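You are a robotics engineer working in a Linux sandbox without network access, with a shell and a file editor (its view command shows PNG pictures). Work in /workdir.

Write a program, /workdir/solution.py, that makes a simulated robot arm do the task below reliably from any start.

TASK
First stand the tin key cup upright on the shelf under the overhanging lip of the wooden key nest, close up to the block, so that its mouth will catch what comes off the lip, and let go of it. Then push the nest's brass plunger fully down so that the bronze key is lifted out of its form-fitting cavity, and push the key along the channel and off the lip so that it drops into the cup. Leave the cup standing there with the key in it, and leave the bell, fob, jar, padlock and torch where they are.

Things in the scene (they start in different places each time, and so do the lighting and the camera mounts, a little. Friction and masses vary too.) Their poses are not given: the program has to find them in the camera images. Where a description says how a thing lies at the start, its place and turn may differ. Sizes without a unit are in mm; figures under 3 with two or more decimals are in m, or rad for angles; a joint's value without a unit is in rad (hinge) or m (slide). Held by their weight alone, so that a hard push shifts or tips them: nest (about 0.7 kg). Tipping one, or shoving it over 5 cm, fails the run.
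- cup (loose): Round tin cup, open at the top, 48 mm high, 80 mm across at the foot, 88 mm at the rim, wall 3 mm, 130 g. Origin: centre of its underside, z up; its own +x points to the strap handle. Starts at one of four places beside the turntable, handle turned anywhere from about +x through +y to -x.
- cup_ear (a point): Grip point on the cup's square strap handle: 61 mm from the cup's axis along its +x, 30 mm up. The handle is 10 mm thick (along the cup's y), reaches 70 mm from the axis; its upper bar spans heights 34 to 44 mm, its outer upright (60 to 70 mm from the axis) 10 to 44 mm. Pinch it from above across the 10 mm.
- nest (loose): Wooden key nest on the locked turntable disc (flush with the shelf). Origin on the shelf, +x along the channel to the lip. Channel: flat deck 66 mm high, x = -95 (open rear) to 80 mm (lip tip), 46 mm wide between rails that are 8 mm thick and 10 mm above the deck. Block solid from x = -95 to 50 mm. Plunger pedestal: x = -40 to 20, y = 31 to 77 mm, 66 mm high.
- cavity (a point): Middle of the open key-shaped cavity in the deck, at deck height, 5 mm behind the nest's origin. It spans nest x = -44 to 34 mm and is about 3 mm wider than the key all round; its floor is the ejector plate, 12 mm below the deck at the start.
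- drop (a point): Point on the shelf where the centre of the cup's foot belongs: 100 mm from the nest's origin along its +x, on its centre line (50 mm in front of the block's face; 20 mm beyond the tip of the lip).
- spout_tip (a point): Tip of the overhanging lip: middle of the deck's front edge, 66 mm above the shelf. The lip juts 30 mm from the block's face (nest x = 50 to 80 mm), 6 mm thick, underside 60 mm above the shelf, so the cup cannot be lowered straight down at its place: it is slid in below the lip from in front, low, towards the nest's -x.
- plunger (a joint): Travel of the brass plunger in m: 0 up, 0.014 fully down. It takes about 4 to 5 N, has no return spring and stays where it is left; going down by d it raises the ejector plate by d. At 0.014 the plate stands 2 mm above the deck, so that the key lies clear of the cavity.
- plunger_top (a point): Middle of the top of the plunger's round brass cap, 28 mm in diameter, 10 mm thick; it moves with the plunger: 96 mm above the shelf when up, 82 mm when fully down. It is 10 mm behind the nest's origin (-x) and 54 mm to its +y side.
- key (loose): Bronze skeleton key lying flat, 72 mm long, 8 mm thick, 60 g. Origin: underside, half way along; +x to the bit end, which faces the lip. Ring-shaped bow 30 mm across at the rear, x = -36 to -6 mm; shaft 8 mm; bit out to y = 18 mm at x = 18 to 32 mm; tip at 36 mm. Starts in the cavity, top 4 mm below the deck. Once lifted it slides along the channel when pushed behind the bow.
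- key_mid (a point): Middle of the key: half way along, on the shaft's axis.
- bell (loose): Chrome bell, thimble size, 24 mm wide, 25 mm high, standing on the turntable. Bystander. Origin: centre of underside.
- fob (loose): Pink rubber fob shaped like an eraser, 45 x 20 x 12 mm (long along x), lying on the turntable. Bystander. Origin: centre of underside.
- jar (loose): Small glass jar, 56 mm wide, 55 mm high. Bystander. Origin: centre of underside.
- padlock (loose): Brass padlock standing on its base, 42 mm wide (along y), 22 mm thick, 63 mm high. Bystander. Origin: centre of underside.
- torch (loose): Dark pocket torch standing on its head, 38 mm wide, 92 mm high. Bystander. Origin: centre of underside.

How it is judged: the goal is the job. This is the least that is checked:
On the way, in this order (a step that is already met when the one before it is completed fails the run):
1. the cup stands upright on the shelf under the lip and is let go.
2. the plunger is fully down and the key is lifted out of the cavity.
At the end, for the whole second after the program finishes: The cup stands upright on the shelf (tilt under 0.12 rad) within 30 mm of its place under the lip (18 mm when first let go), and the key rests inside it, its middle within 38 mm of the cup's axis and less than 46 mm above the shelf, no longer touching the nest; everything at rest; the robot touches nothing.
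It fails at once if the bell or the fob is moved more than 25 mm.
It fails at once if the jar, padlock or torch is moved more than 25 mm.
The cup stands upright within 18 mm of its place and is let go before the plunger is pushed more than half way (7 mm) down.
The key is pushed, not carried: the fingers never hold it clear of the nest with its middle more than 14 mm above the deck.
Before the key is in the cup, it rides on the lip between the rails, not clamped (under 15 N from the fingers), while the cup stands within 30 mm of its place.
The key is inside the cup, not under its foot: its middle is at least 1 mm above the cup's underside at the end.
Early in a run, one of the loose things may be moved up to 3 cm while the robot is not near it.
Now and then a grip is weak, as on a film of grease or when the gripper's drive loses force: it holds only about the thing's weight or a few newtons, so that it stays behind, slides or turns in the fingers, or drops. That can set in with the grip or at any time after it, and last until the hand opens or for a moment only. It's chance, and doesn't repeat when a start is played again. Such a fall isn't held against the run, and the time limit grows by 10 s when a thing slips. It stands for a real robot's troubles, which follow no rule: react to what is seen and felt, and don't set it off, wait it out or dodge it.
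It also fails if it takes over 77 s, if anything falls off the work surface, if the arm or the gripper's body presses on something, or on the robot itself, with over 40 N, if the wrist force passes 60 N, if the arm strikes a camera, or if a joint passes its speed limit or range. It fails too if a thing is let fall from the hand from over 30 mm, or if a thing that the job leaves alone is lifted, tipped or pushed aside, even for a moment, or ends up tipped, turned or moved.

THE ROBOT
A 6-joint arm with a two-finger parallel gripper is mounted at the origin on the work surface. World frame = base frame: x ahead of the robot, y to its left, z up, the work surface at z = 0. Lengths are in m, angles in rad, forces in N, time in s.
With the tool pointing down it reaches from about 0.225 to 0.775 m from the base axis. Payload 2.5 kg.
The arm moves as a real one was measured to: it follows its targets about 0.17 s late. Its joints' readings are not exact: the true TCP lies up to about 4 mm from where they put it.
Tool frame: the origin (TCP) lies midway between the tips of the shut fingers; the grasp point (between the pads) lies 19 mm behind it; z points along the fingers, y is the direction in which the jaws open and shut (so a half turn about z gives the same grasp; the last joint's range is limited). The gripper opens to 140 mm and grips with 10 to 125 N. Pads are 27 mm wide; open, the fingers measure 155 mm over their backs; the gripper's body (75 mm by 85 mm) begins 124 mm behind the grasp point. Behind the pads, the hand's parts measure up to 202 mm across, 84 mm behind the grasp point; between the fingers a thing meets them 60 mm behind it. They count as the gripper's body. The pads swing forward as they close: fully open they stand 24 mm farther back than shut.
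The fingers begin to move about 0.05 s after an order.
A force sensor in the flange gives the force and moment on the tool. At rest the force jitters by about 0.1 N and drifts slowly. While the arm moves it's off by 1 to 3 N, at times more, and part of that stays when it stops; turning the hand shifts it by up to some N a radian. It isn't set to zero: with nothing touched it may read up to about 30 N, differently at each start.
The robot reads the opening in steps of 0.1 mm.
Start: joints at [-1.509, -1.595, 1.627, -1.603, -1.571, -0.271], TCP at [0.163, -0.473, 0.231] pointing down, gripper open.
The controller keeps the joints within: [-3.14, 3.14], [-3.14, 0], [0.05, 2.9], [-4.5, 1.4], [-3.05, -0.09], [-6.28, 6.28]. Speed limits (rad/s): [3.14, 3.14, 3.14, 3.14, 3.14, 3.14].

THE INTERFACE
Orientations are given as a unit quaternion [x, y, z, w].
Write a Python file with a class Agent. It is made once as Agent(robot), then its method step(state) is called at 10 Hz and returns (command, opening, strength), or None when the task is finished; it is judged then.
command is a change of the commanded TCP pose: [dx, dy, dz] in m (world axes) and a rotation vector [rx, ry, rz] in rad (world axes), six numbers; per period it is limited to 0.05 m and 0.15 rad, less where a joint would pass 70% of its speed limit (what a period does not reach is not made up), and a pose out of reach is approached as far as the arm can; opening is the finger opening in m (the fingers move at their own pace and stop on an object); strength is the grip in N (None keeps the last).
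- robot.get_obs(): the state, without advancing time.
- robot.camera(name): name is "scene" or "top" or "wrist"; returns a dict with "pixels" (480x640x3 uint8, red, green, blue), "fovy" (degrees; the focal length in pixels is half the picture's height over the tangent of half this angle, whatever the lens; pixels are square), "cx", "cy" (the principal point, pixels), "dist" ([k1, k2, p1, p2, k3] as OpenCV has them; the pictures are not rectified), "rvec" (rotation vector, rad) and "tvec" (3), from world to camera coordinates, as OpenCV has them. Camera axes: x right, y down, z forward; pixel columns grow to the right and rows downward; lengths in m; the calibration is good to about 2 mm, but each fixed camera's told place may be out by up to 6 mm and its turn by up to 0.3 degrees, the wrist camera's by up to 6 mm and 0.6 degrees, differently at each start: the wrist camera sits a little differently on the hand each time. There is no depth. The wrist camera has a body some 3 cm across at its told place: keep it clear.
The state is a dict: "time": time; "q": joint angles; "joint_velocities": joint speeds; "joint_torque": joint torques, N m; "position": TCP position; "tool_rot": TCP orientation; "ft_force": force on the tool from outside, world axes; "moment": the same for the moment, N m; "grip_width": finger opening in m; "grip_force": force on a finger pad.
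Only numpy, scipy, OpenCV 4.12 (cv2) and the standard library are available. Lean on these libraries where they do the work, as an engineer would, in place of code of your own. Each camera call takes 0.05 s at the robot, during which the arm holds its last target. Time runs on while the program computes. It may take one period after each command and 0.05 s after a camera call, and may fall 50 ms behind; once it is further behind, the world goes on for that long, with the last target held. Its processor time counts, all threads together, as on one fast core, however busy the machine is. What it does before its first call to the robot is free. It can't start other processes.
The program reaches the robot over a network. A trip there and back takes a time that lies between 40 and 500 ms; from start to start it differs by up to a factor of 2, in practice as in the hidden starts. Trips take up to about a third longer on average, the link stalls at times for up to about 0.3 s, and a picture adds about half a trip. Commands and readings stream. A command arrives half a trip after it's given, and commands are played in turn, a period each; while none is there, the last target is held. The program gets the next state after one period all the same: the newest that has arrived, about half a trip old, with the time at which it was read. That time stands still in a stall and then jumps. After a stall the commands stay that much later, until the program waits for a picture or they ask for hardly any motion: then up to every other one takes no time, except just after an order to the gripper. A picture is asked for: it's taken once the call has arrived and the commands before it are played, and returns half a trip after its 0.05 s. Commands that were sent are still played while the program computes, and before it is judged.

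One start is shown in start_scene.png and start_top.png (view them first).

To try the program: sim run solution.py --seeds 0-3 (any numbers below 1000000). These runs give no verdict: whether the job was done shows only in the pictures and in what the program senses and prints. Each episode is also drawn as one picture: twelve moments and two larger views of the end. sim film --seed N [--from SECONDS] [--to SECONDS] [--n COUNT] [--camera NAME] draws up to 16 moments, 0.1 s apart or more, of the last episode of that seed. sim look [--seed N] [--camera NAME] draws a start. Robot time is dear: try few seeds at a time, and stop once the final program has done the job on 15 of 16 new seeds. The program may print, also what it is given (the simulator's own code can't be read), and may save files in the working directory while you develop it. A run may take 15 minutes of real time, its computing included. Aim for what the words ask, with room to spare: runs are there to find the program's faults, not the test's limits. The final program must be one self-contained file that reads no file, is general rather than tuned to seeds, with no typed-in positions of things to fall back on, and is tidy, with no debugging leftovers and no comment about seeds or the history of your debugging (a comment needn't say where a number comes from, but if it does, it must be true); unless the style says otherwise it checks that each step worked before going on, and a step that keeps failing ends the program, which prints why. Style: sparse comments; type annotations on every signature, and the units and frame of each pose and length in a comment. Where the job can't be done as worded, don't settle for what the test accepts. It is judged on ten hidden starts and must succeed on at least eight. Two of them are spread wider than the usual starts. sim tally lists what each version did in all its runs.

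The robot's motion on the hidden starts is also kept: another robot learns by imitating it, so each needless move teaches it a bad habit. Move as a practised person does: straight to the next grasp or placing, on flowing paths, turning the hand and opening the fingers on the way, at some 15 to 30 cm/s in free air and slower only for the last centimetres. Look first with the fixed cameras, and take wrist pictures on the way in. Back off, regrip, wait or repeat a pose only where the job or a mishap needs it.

View /workdir/start_scene.png

View /workdir/start_top.png

```bash
cd /workdir; ls -la; sim --help; sim run --help; sim look --help; sim film --help; nproc; python3 -V; pip list 2>/dev/null
```

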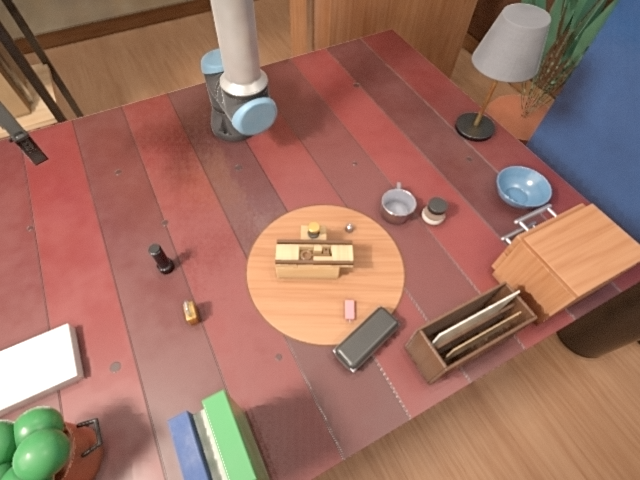

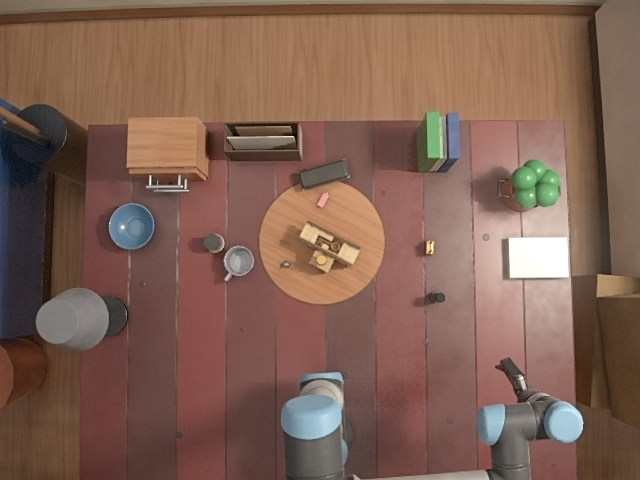

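```text
total 792
drwxr-xr-x  3 agent agent   4096 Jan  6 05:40 .
drwxr-xr-x 23 root  root    4096 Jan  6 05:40 ..
drwxr-xr-x  2 agent agent   4096 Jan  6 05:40 pics
-rw-r--r--  1 agent agent 410087 Jan  1  1970 start_scene.png
-rw-r--r--  1 agent agent 382699 Jan  1  1970 start_top.png
usage: sim [-h] {run,look,film,tally} ...

positional arguments:
  {run,look,film,tally}

options:
  -h, --help            show this help message and exit
usage: sim run [-h] [--seeds SEEDS] [--film] program

positional arguments:
  program

options:
  -h, --help     show this help message and exit
  --seeds SEEDS
  --film
usage: sim look [-h] [--seed SEED] [--camera CAMERA]

options:
  -h, --help       show this help message and exit
  --seed SEED
  --camera CAMERA
usage: sim film [-h] [--seed SEED] [--from START] [--to STOP] [--n N]
                [--camera CAMERA]

options:
  -h, --help       show this help message and exit
  --seed SEED
  --from START
  --to STOP
  --n N
  --camera CAMERA
4
Python 3.13.15
```

```bash
cd /workdir; for s in 0 1 2; do sim look --seed $s; done; sim look --seed 0 --camera wrist; ls -la pics; sim tally; python3 -c "import numpy,scipy,cv2;print(numpy.__version__,scipy.__version__,cv2.__version__)"; python3 -c "import matplotlib"
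```

```text
picture: /workdir/pics/look_1.png
picture: /workdir/pics/look_2.png
picture: /workdir/pics/look_3.png
picture: /workdir/pics/look_4.png
total 1644
drwxr-xr-x 2 agent agent   4096 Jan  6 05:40 .
drwxr-xr-x 3 agent agent   4096 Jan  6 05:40 ..
-rw-r--r-- 1 agent agent 417917 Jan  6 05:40 look_1.png
-rw-r--r-- 1 agent agent 426511 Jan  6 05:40 look_2.png
-rw-r--r-- 1 agent agent 424172 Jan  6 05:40 look_3.png
-rw-r--r-- 1 agent agent 396843 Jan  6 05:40 look_4.png
no runs yet
2.3.5 1.16.1 4.12.0
Traceback (most recent call last):
  File "<string>", line 1, in <module>
    import matplotlib
ModuleNotFoundError: No module named 'matplotlib'
```

View /workdir/pics/look_1.png

View /workdir/pics/look_2.png

View /workdir/pics/look_3.png

View /workdir/pics/look_4.png

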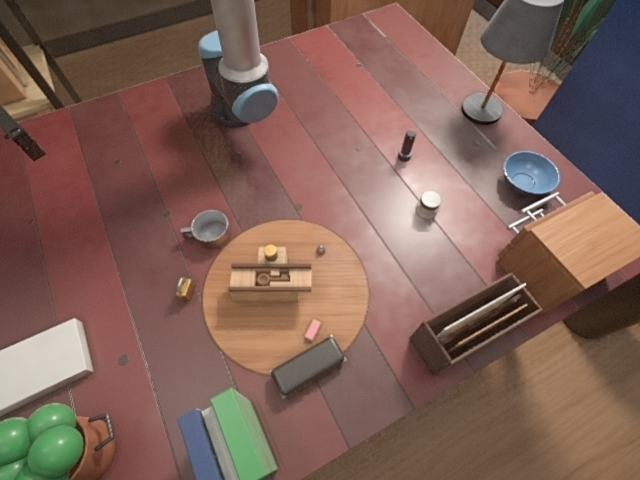

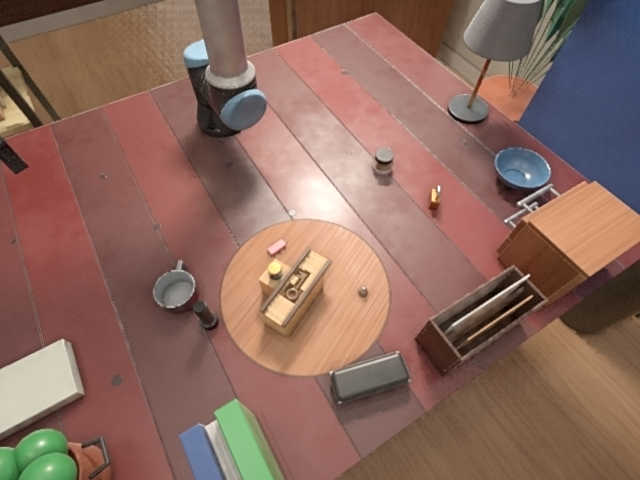

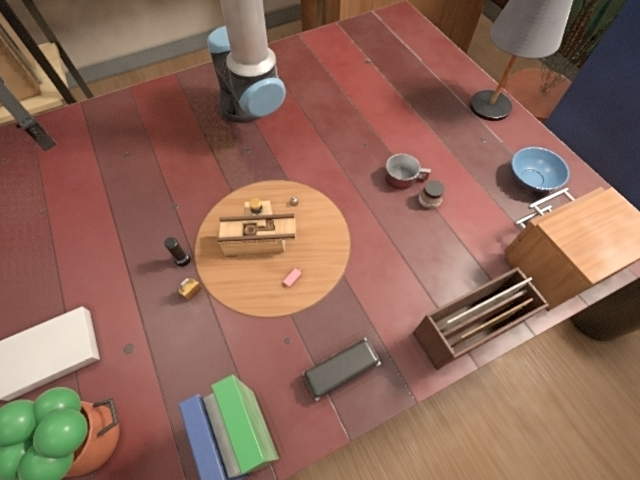

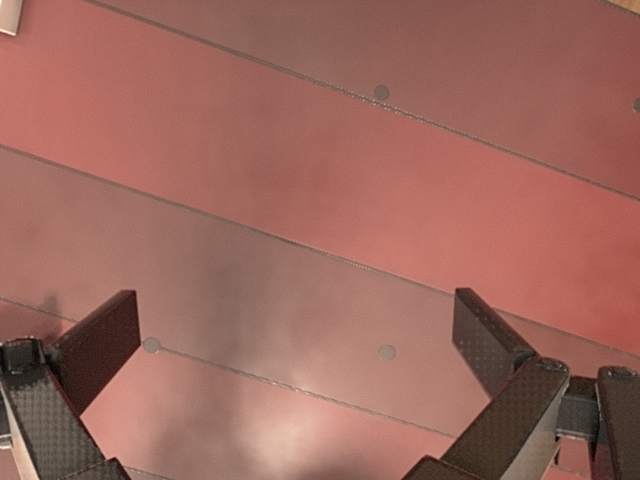

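```bash
mkdir -p /workdir/dev /workdir/data; cd /workdir; cat > dev/cap.py <<'E'
import pickle, os, time, numpy as np
class Agent:
    def __init__(self, robot):
        self.r=robot
    def step(self, state):
        d={'state':state}
        for n in ('top','scene','wrist'):
            d[n]=self.r.camera(n)
        i=len([f for f in os.listdir('/workdir/data') if f.startswith('cap')])
        pickle.dump(d,open(f'/workdir/data/cap_{time.time_ns()}_{os.getpid()}.pkl','wb'))
        print(state)
        for n in ('top','scene','wrist'):
            print(n,{k:v for k,v in d[n].items() if k!='pixels'})
        print(self.r.get_obs()['time'], [a for a in dir(self.r) if not a.startswith('_')])
        return None
E
time sim run dev/cap.py --seeds 0-1; ls data pics
```

```text
seed 0: ran (1.67 s)
  peaks (forces smoothed over 0.04 s; joint_speed as a share of its limit): {'wrist_N': 0.02, 'joint_speed': 0.0}
  printed:
    {'time': 0.0, 'q': array([-1.5093  , -1.5945  ,  1.6272  , -1.6035  , -1.5708  , -0.271308]), 'joint_velocities': array([ 3.71983269e-04, -2.27341759e-05, -7.91412412e-04, -4.54201155e-04,
           -6.30279693e-04, -1.08574191e-04]), 'joint_torque': array([ 3.26404957e-02, -2.26622391e+01, -2.37012911e+01, -2.68076419e+00,
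           -1.64104485e-02,  1.60093551e-02]), 'position': array([ 0.16335069, -0.47257275,  0.23119886]), 'tool_rot': array([ 8.14461406e-01, -5.80217734e-01, -2.71977486e-07,  2.58306913e-06]), 'ft_force': array([ 3.23529288,  5.62669748, -9.38698347]), 'moment': array([ 0.1873586 , -0.02255902,  0.05234379]), 'grip_force': 0.0, 'grip_width': 0.14003000000000002}
    top {'fovy': 45.00069096499893, 'cx': 328.03961132944363, 'cy': 238.30902124474846, 'dist': array([-0.08088539,  0.        ,  0.        ,  0.        ,  0.        ]), 'rvec': array([ 2.1633506 , -2.17921299,  0.10856502]), 'tvec': array([-0.02784519,  0.5747381 ,  1.70159461])}
    scene {'fovy': 64.93470639691279, 'cx': 315.75887756222727, 'cy': 242.89378832211943, 'dist': array([0.00846263, 0.        , 0.        , 0.        , 0.        ]), 'rvec': array([ 2.29977789,  1.38682502, -0.35419062]), 'tvec': array([-0.24379764, -0.40058521,  1.16053353])}
    wrist {'fovy': 53.93493531335945, 'cx': 319.9291763202585, 'cy': 245.99415857246254, 'dist': array([-0.01749695,  0.        ,  0.        ,  0.        ,  0.        ]), 'rvec': array([-0.51058993,  3.04420074,  0.34074069]), 'tvec': array([-0.01201286,  0.45903873,  0.57129859])}
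    0.3583 ['Unreachable', 'camera', 'get_obs']
seed 1: ran (1.67 s)
  peaks (forces smoothed over 0.04 s; joint_speed as a share of its limit): {'wrist_N': 0.02, 'joint_speed': 0.0}
  printed:
    {'time': 0.0, 'q': array([-1.5093  , -1.5945  ,  1.6272  , -1.6035  , -1.5708  , -0.271296]), 'joint_velocities': array([-0.00016834,  0.00035815, -0.00067617, -0.00016153,  0.00087326,
            0.00057318]), 'joint_torque': array([  0.04132103, -22.71473028, -23.68147907,  -2.67481951,
             0.02782361,   0.03727429]), 'position': array([ 0.16335069, -0.47257275,  0.23119886]), 'tool_rot': array([ 8.14457924e-01, -5.80222621e-01, -2.71961987e-07,  2.58307076e-06]), 'ft_force': array([ 0.67448199, -5.78585158, -2.43194005]), 'moment': array([0.02308619, 0.00634855, 0.01183041]), 'grip_force': 0.0, 'grip_width': 0.14003000000000002}
    top {'fovy': 45.00069096499893, 'cx': 328.03961132944363, 'cy': 238.30902124474846, 'dist': array([-0.08088539,  0.        ,  0.        ,  0.        ,  0.        ]), 'rvec': array([ 2.1438602 , -2.18787155,  0.11028508]), 'tvec': array([-0.00352851,  0.57007635,  1.72085099])}
    scene {'fovy': 64.93470639691279, 'cx': 315.75887756222727, 'cy': 242.89378832211943, 'dist': array([0.00846263, 0.        , 0.        , 0.        , 0.        ]), 'rvec': array([ 2.3014908 ,  1.30083796, -0.35385679]), 'tvec': array([-0.28150562, -0.37536116,  1.14002449])}
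    wrist {'fovy': 53.93493531335945, 'cx': 319.9291763202585, 'cy': 245.99415857246254, 'dist': array([-0.01749695,  0.        ,  0.        ,  0.        ,  0.        ]), 'rvec': array([-0.51058988,  3.04420059,  0.34074073]), 'tvec': array([-0.01201686,  0.45903868,  0.57129699])}
    0.35 ['Unreachable', 'camera', 'get_obs']
2 run
data:
cap_1799214059305726809_1100.pkl
cap_1799214059337648497_1099.pkl

pics:
look_1.png
look_2.png
look_3.png
look_4.png

real	0m2.742s
user	0m0.021s
sys	0m0.004s
```

```bash
cd /workdir; rm data/*; for s in $(seq 0 23); do sim run dev/cap.py --seeds $s >/dev/null; mv data/cap_*.pkl data/s$s.pkl; done; ls data pics
cat > dev/util.py <<'E'
import pickle, numpy as np, cv2
from scipy.spatial.transform import Rotation as R
def load(s): return pickle.load(open(f'/workdir/data/s{s}.pkl','rb'))
def K(c):
    f=240/np.tan(np.radians(c['fovy'])/2); return np.array([[f,0,c['cx']],[0,f,c['cy']],[0,0,1]])
def proj(c,P): return cv2.projectPoints(np.asarray(P,float).reshape(-1,3),c['rvec'],c['tvec'],K(c),c['dist'])[0].reshape(-1,2)
def ortho(c,x0,x1,y0,y1,res,z):
    xs=np.arange(x1,x0,-res); ys=np.arange(y1,y0,-res)
    X,Y=np.meshgrid(xs,ys,indexing='ij')
    p=proj(c,np.stack([X,Y,X*0+z],-1)).reshape(X.shape+(2,)).astype(np.float32)
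    return cv2.remap(c['pixels'],p[...,0],p[...,1],cv2.INTER_CUBIC)
def save(n,im): cv2.imwrite(f'/workdir/pics/{n}.png',im[...,::-1])
def grid(ims,n):
    while len(ims)%n: ims.append(ims[0]*0)
    return np.vstack([np.hstack(ims[i:i+n]) for i in range(0,len(ims),n)])
E
cat > dev/a.py <<'E'
from util import *
ims=[]
for s in range(24):
    d=load(s)
    im=ortho(d['top'],0.15,0.85,-0.48,0.48,0.002,0.0); cv2.putText(im,str(s),(5,20),0,0.7,(255,255,255),2); ims.append(im)
save('o1',grid(ims[:12],4));save('o2',grid(ims[12:],4))
for s in range(3):
  d=load(s)
  for n in ('top','scene','wrist'):
    c=d[n];Rm=R.from_rotvec(c['rvec']).as_matrix(); p=-Rm.T@c['tvec']; print(n,p)
  Rt=R.from_quat(d['state']['tool_rot']).as_matrix()
  print(Rt.T@(p-d['state']['position']),'\n',Rt.T@Rm.T,'\n',Rt)
E
cd dev; python3 a.py
```

View /workdir/pics/o1.png

View /workdir/pics/o2.png

```text
data:
s0.pkl
s1.pkl
s10.pkl
s11.pkl
s12.pkl
s13.pkl
s14.pkl
s15.pkl
s16.pkl
s17.pkl
s18.pkl
s19.pkl
s2.pkl
s20.pkl
s21.pkl
s22.pkl
s23.pkl
s3.pkl
s4.pkl
s5.pkl
s6.pkl
s7.pkl
s8.pkl
s9.pkl

pics:
look_1.png
look_2.png
look_3.png
look_4.png
top [ 0.40395286 -0.02941528  1.74999436]
scene [ 0.91911442 -0.21280732  0.82260903]
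wrist [ 0.17557498 -0.54656129  0.45572703]
[ 0.07392296  0.01261914 -0.22452792] 
 [[-5.21906070e-04 -9.75277108e-01 -2.20984820e-01]
 [ 9.99999637e-01 -3.60038388e-04 -7.72762051e-04]
 [ 6.74094120e-04 -2.20985143e-01  9.75276941e-01]] 
 [[ 3.26694763e-01 -9.45129902e-01 -3.44051536e-06]
 [-9.45129902e-01 -3.26694763e-01 -3.89200790e-06]
 [ 2.55445470e-06  4.52323254e-06 -1.00000000e+00]]
top [ 0.38644684 -0.01884273  1.77105376]
scene [ 0.92190784 -0.23422109  0.78423446]
wrist [ 0.17557114 -0.54656222  0.45572544]
[ 0.07392274  0.01262219 -0.22452633] 
 [[-5.09904319e-04 -9.75277098e-01 -2.20984891e-01]
 [ 9.99999643e-01 -3.48364810e-04 -7.69970812e-04]
 [ 6.73951539e-04 -2.20985205e-01  9.75276927e-01]] 
 [[ 3.26683421e-01 -9.45133822e-01 -3.44051536e-06]
 [-9.45133822e-01 -3.26683421e-01 -3.89200790e-06]
 [ 2.55450898e-06  4.52320189e-06 -1.00000000e+00]]
top [ 0.39787623 -0.00188742  1.77636316]
scene [ 0.93842274 -0.2066504   0.80837828]
wrist [ 0.17557052 -0.54656683  0.45572255]
[ 0.0739269   0.01262428 -0.22452344] 
 [[-5.09900947e-04 -9.75277115e-01 -2.20984816e-01]
 [ 9.99999643e-01 -3.48336336e-04 -7.70081450e-04]
 [ 6.74065774e-04 -2.20985130e-01  9.75276944e-01]] 
 [[ 3.26683421e-01 -9.45133822e-01 -3.44051536e-06]
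 [-9.45133822e-01 -3.26683421e-01 -3.89200790e-06]
 [ 2.55450898e-06  4.52320189e-06 -1.00000000e+00]]
```

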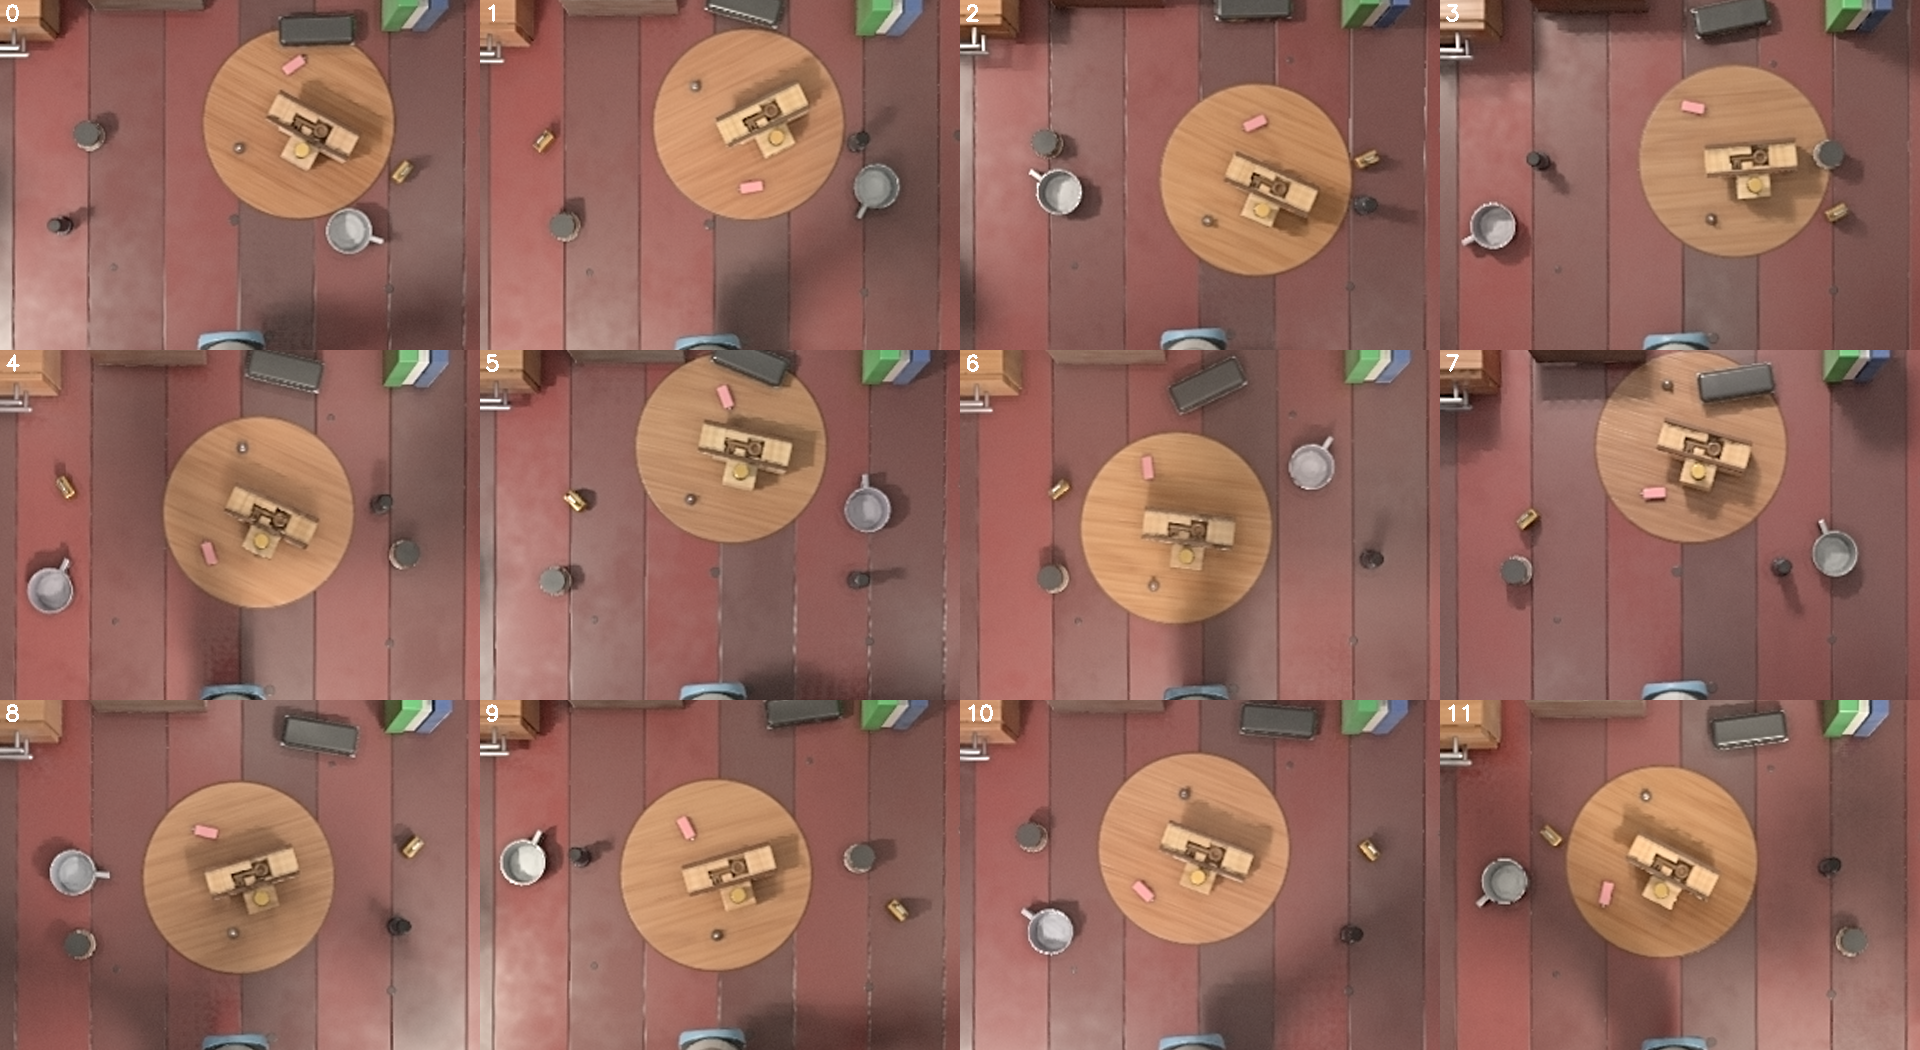

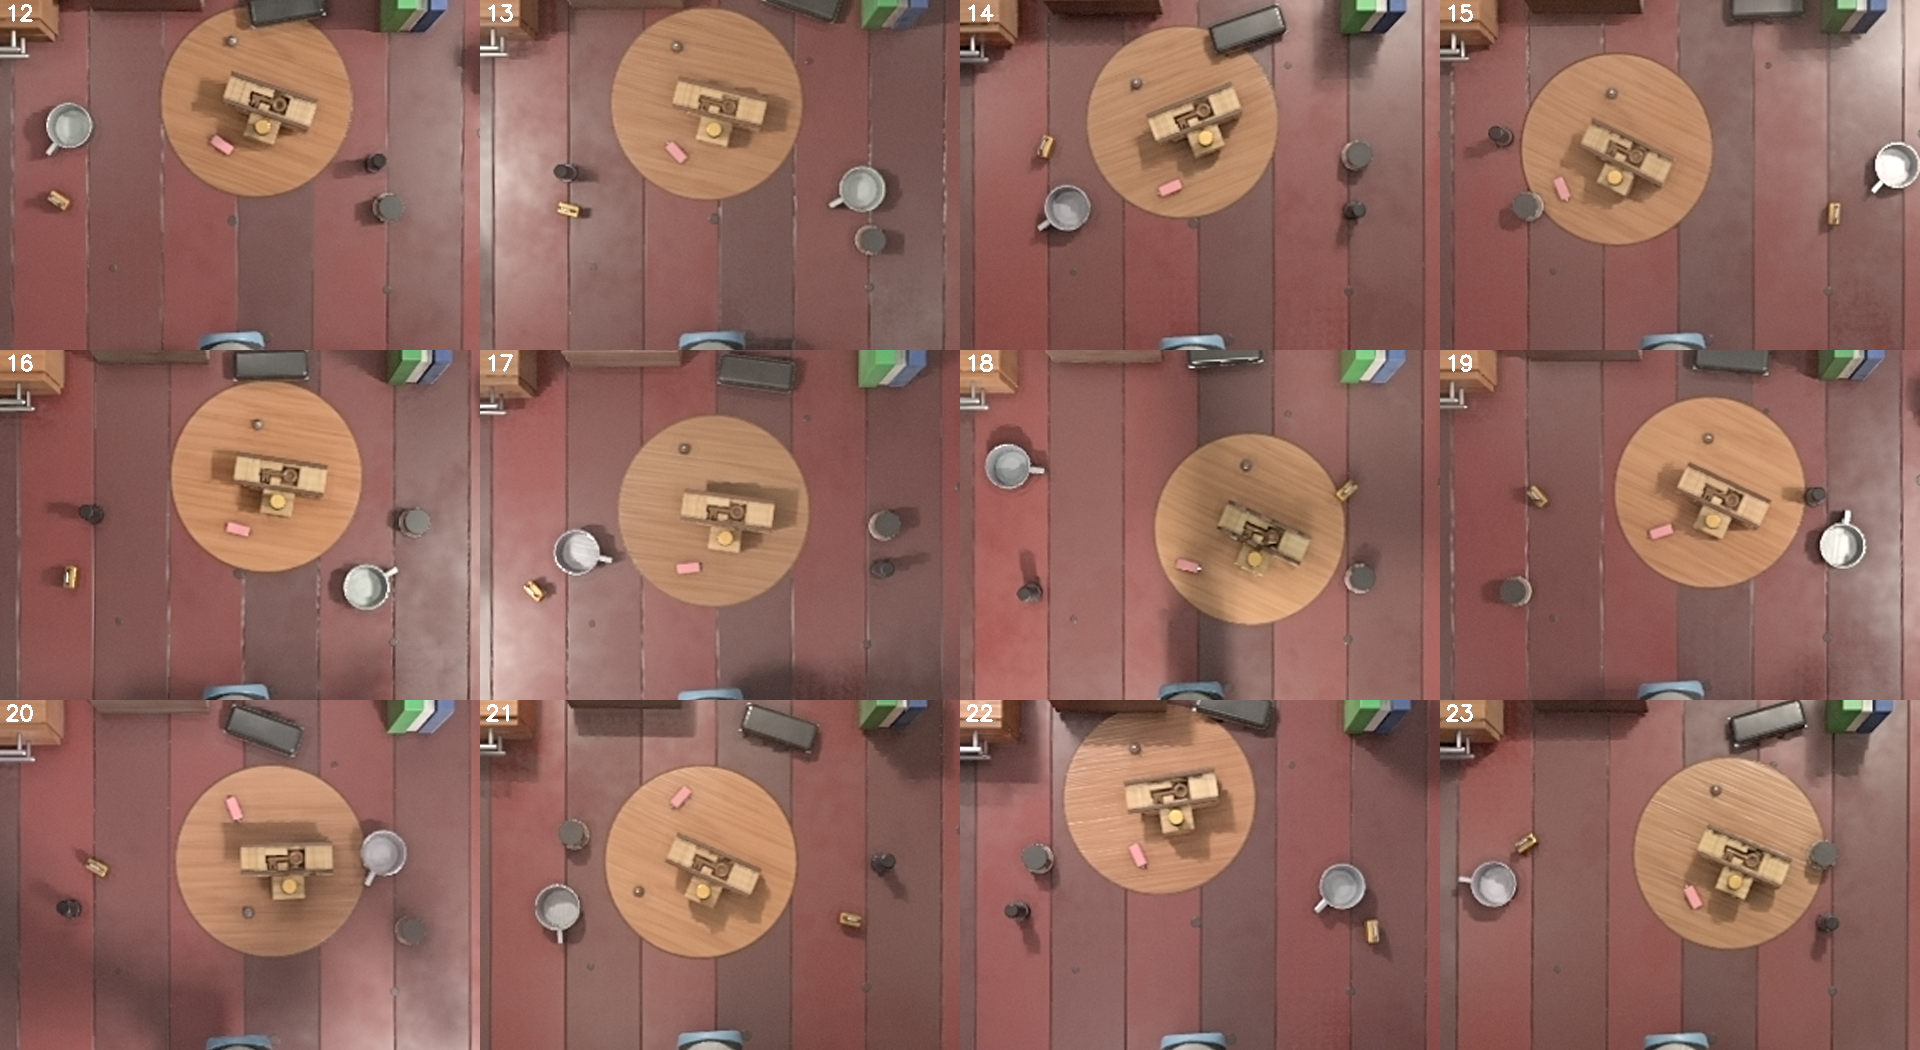

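```bash
cd /workdir/dev; cat > a.py <<'E'
from util import *
ims=[]
for s in (1,15,18,20):
    d=load(s)
    for n in ('top','scene'):
        im=ortho(d[n],0.3,0.8,-0.48,0.48,0.001,0.03); ims.append(im)
save('o1',grid(ims,2))
ims=[load(s)['wrist']['pixels'][240:] for s in range(12)]
save('o2',grid(ims,3))
E
python3 a.py
```

View /workdir/pics/o1.png

View /workdir/pics/o2.png

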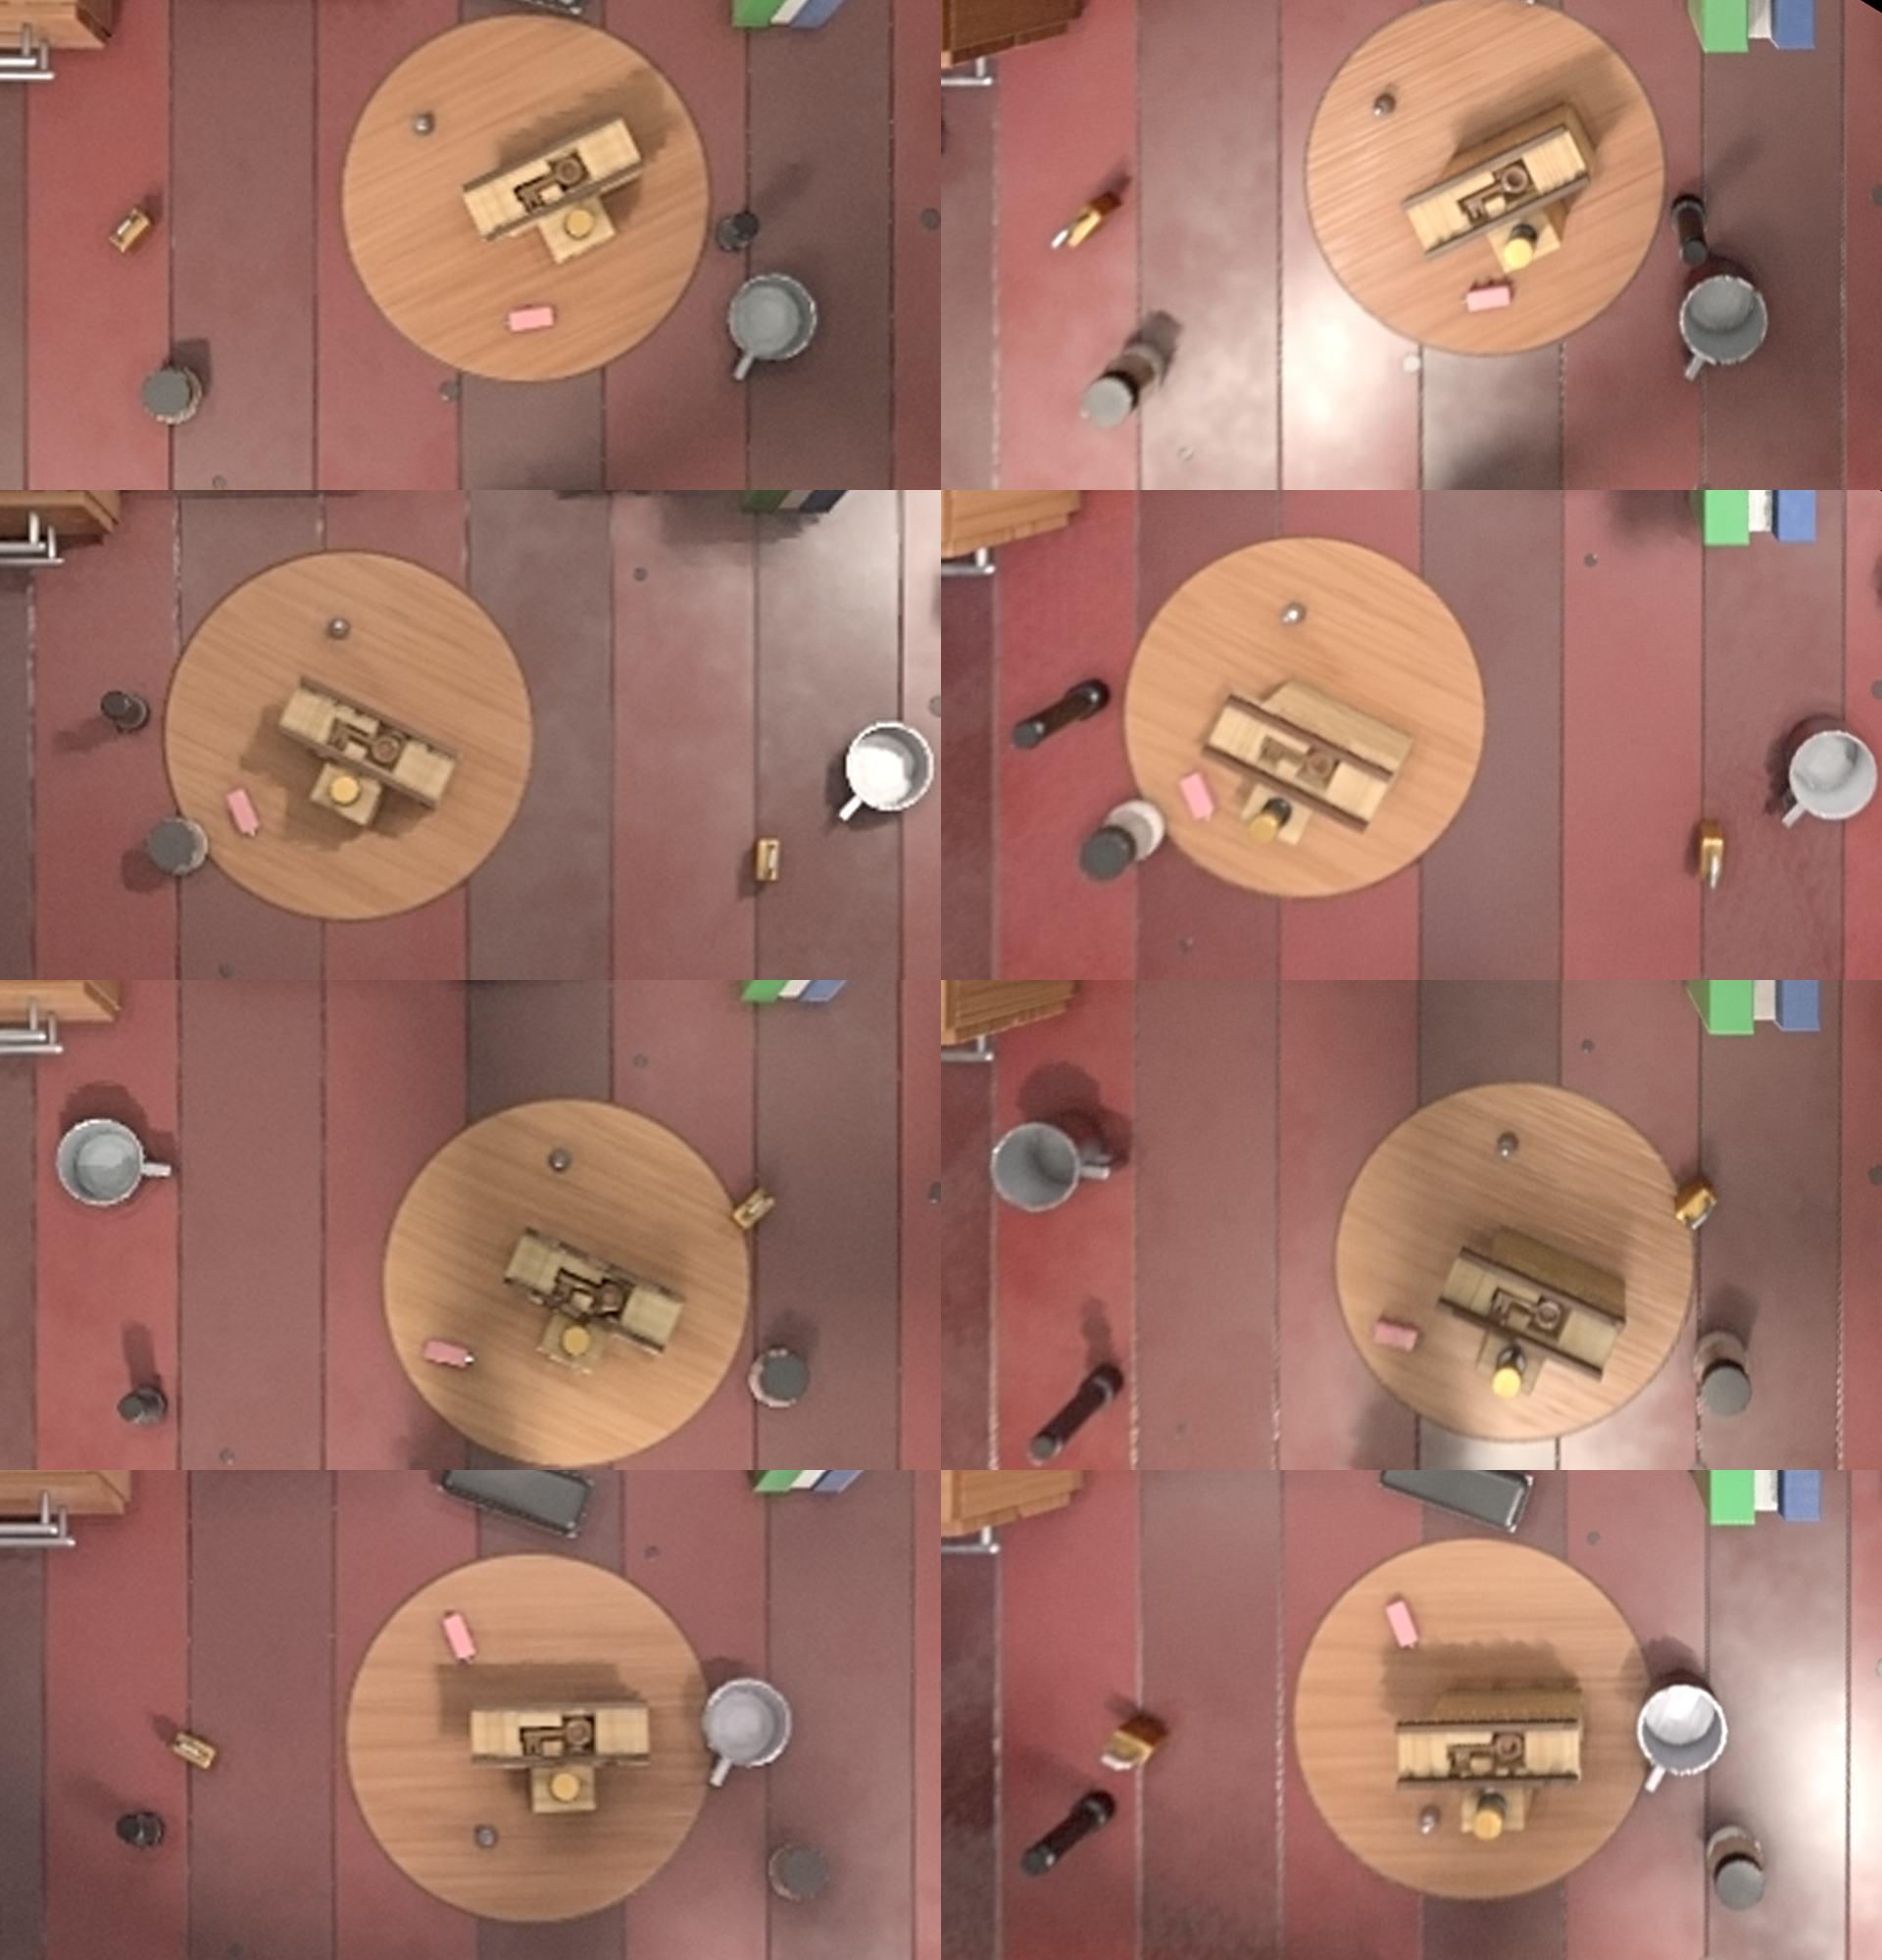

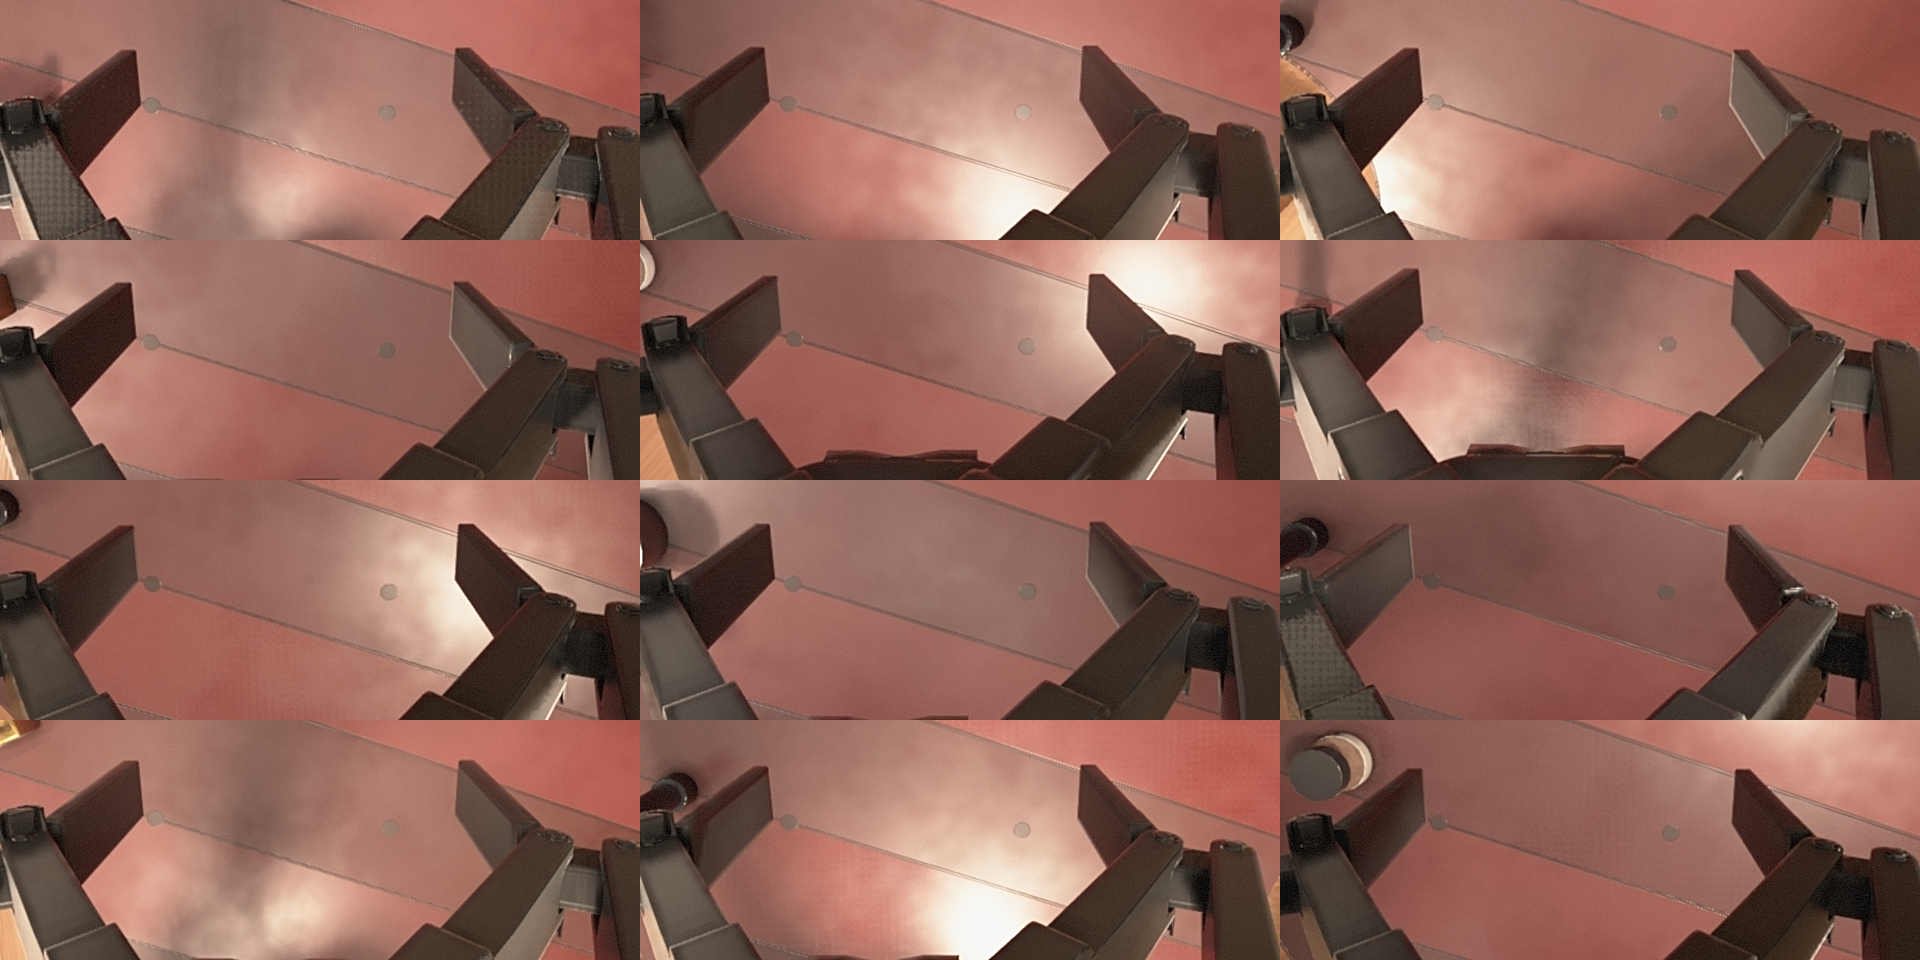

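```bash
cd /workdir/dev; cat > a.py <<'E'
from util import *
ims=[]
for s in (1,15,18,20,22,13):
    d=load(s)
    im=ortho(d['top'],0.2,0.9,-0.55,0.55,0.0025,0.03)
    f=cv2.GaussianBlur(im.astype(np.float32),(0,0),0.8)+8
    l=np.log(f)
    rg=l[...,0]-l[...,1]; gb=l[...,1]-l[...,2]
    g=lambda x,a,b: np.repeat(np.clip((x-a)/(b-a)*255,0,255).astype(np.uint8)[...,None],3,2)
    ims+=[im,g(rg,-0.05,0.45),g(gb,-0.15,0.7),g(l[...,1],3.5,5.6)]
save('o1',grid(ims,4))
im=load(7)['wrist']['pixels'][270:430]
save('o2',np.hstack([cv2.resize(im[:,a:a+160],None,fx=5,fy=5,interpolation=cv2.INTER_CUBIC) for a in (10,430)]))
E
python3 a.py
```

View /workdir/pics/o1.png

View /workdir/pics/o2.png

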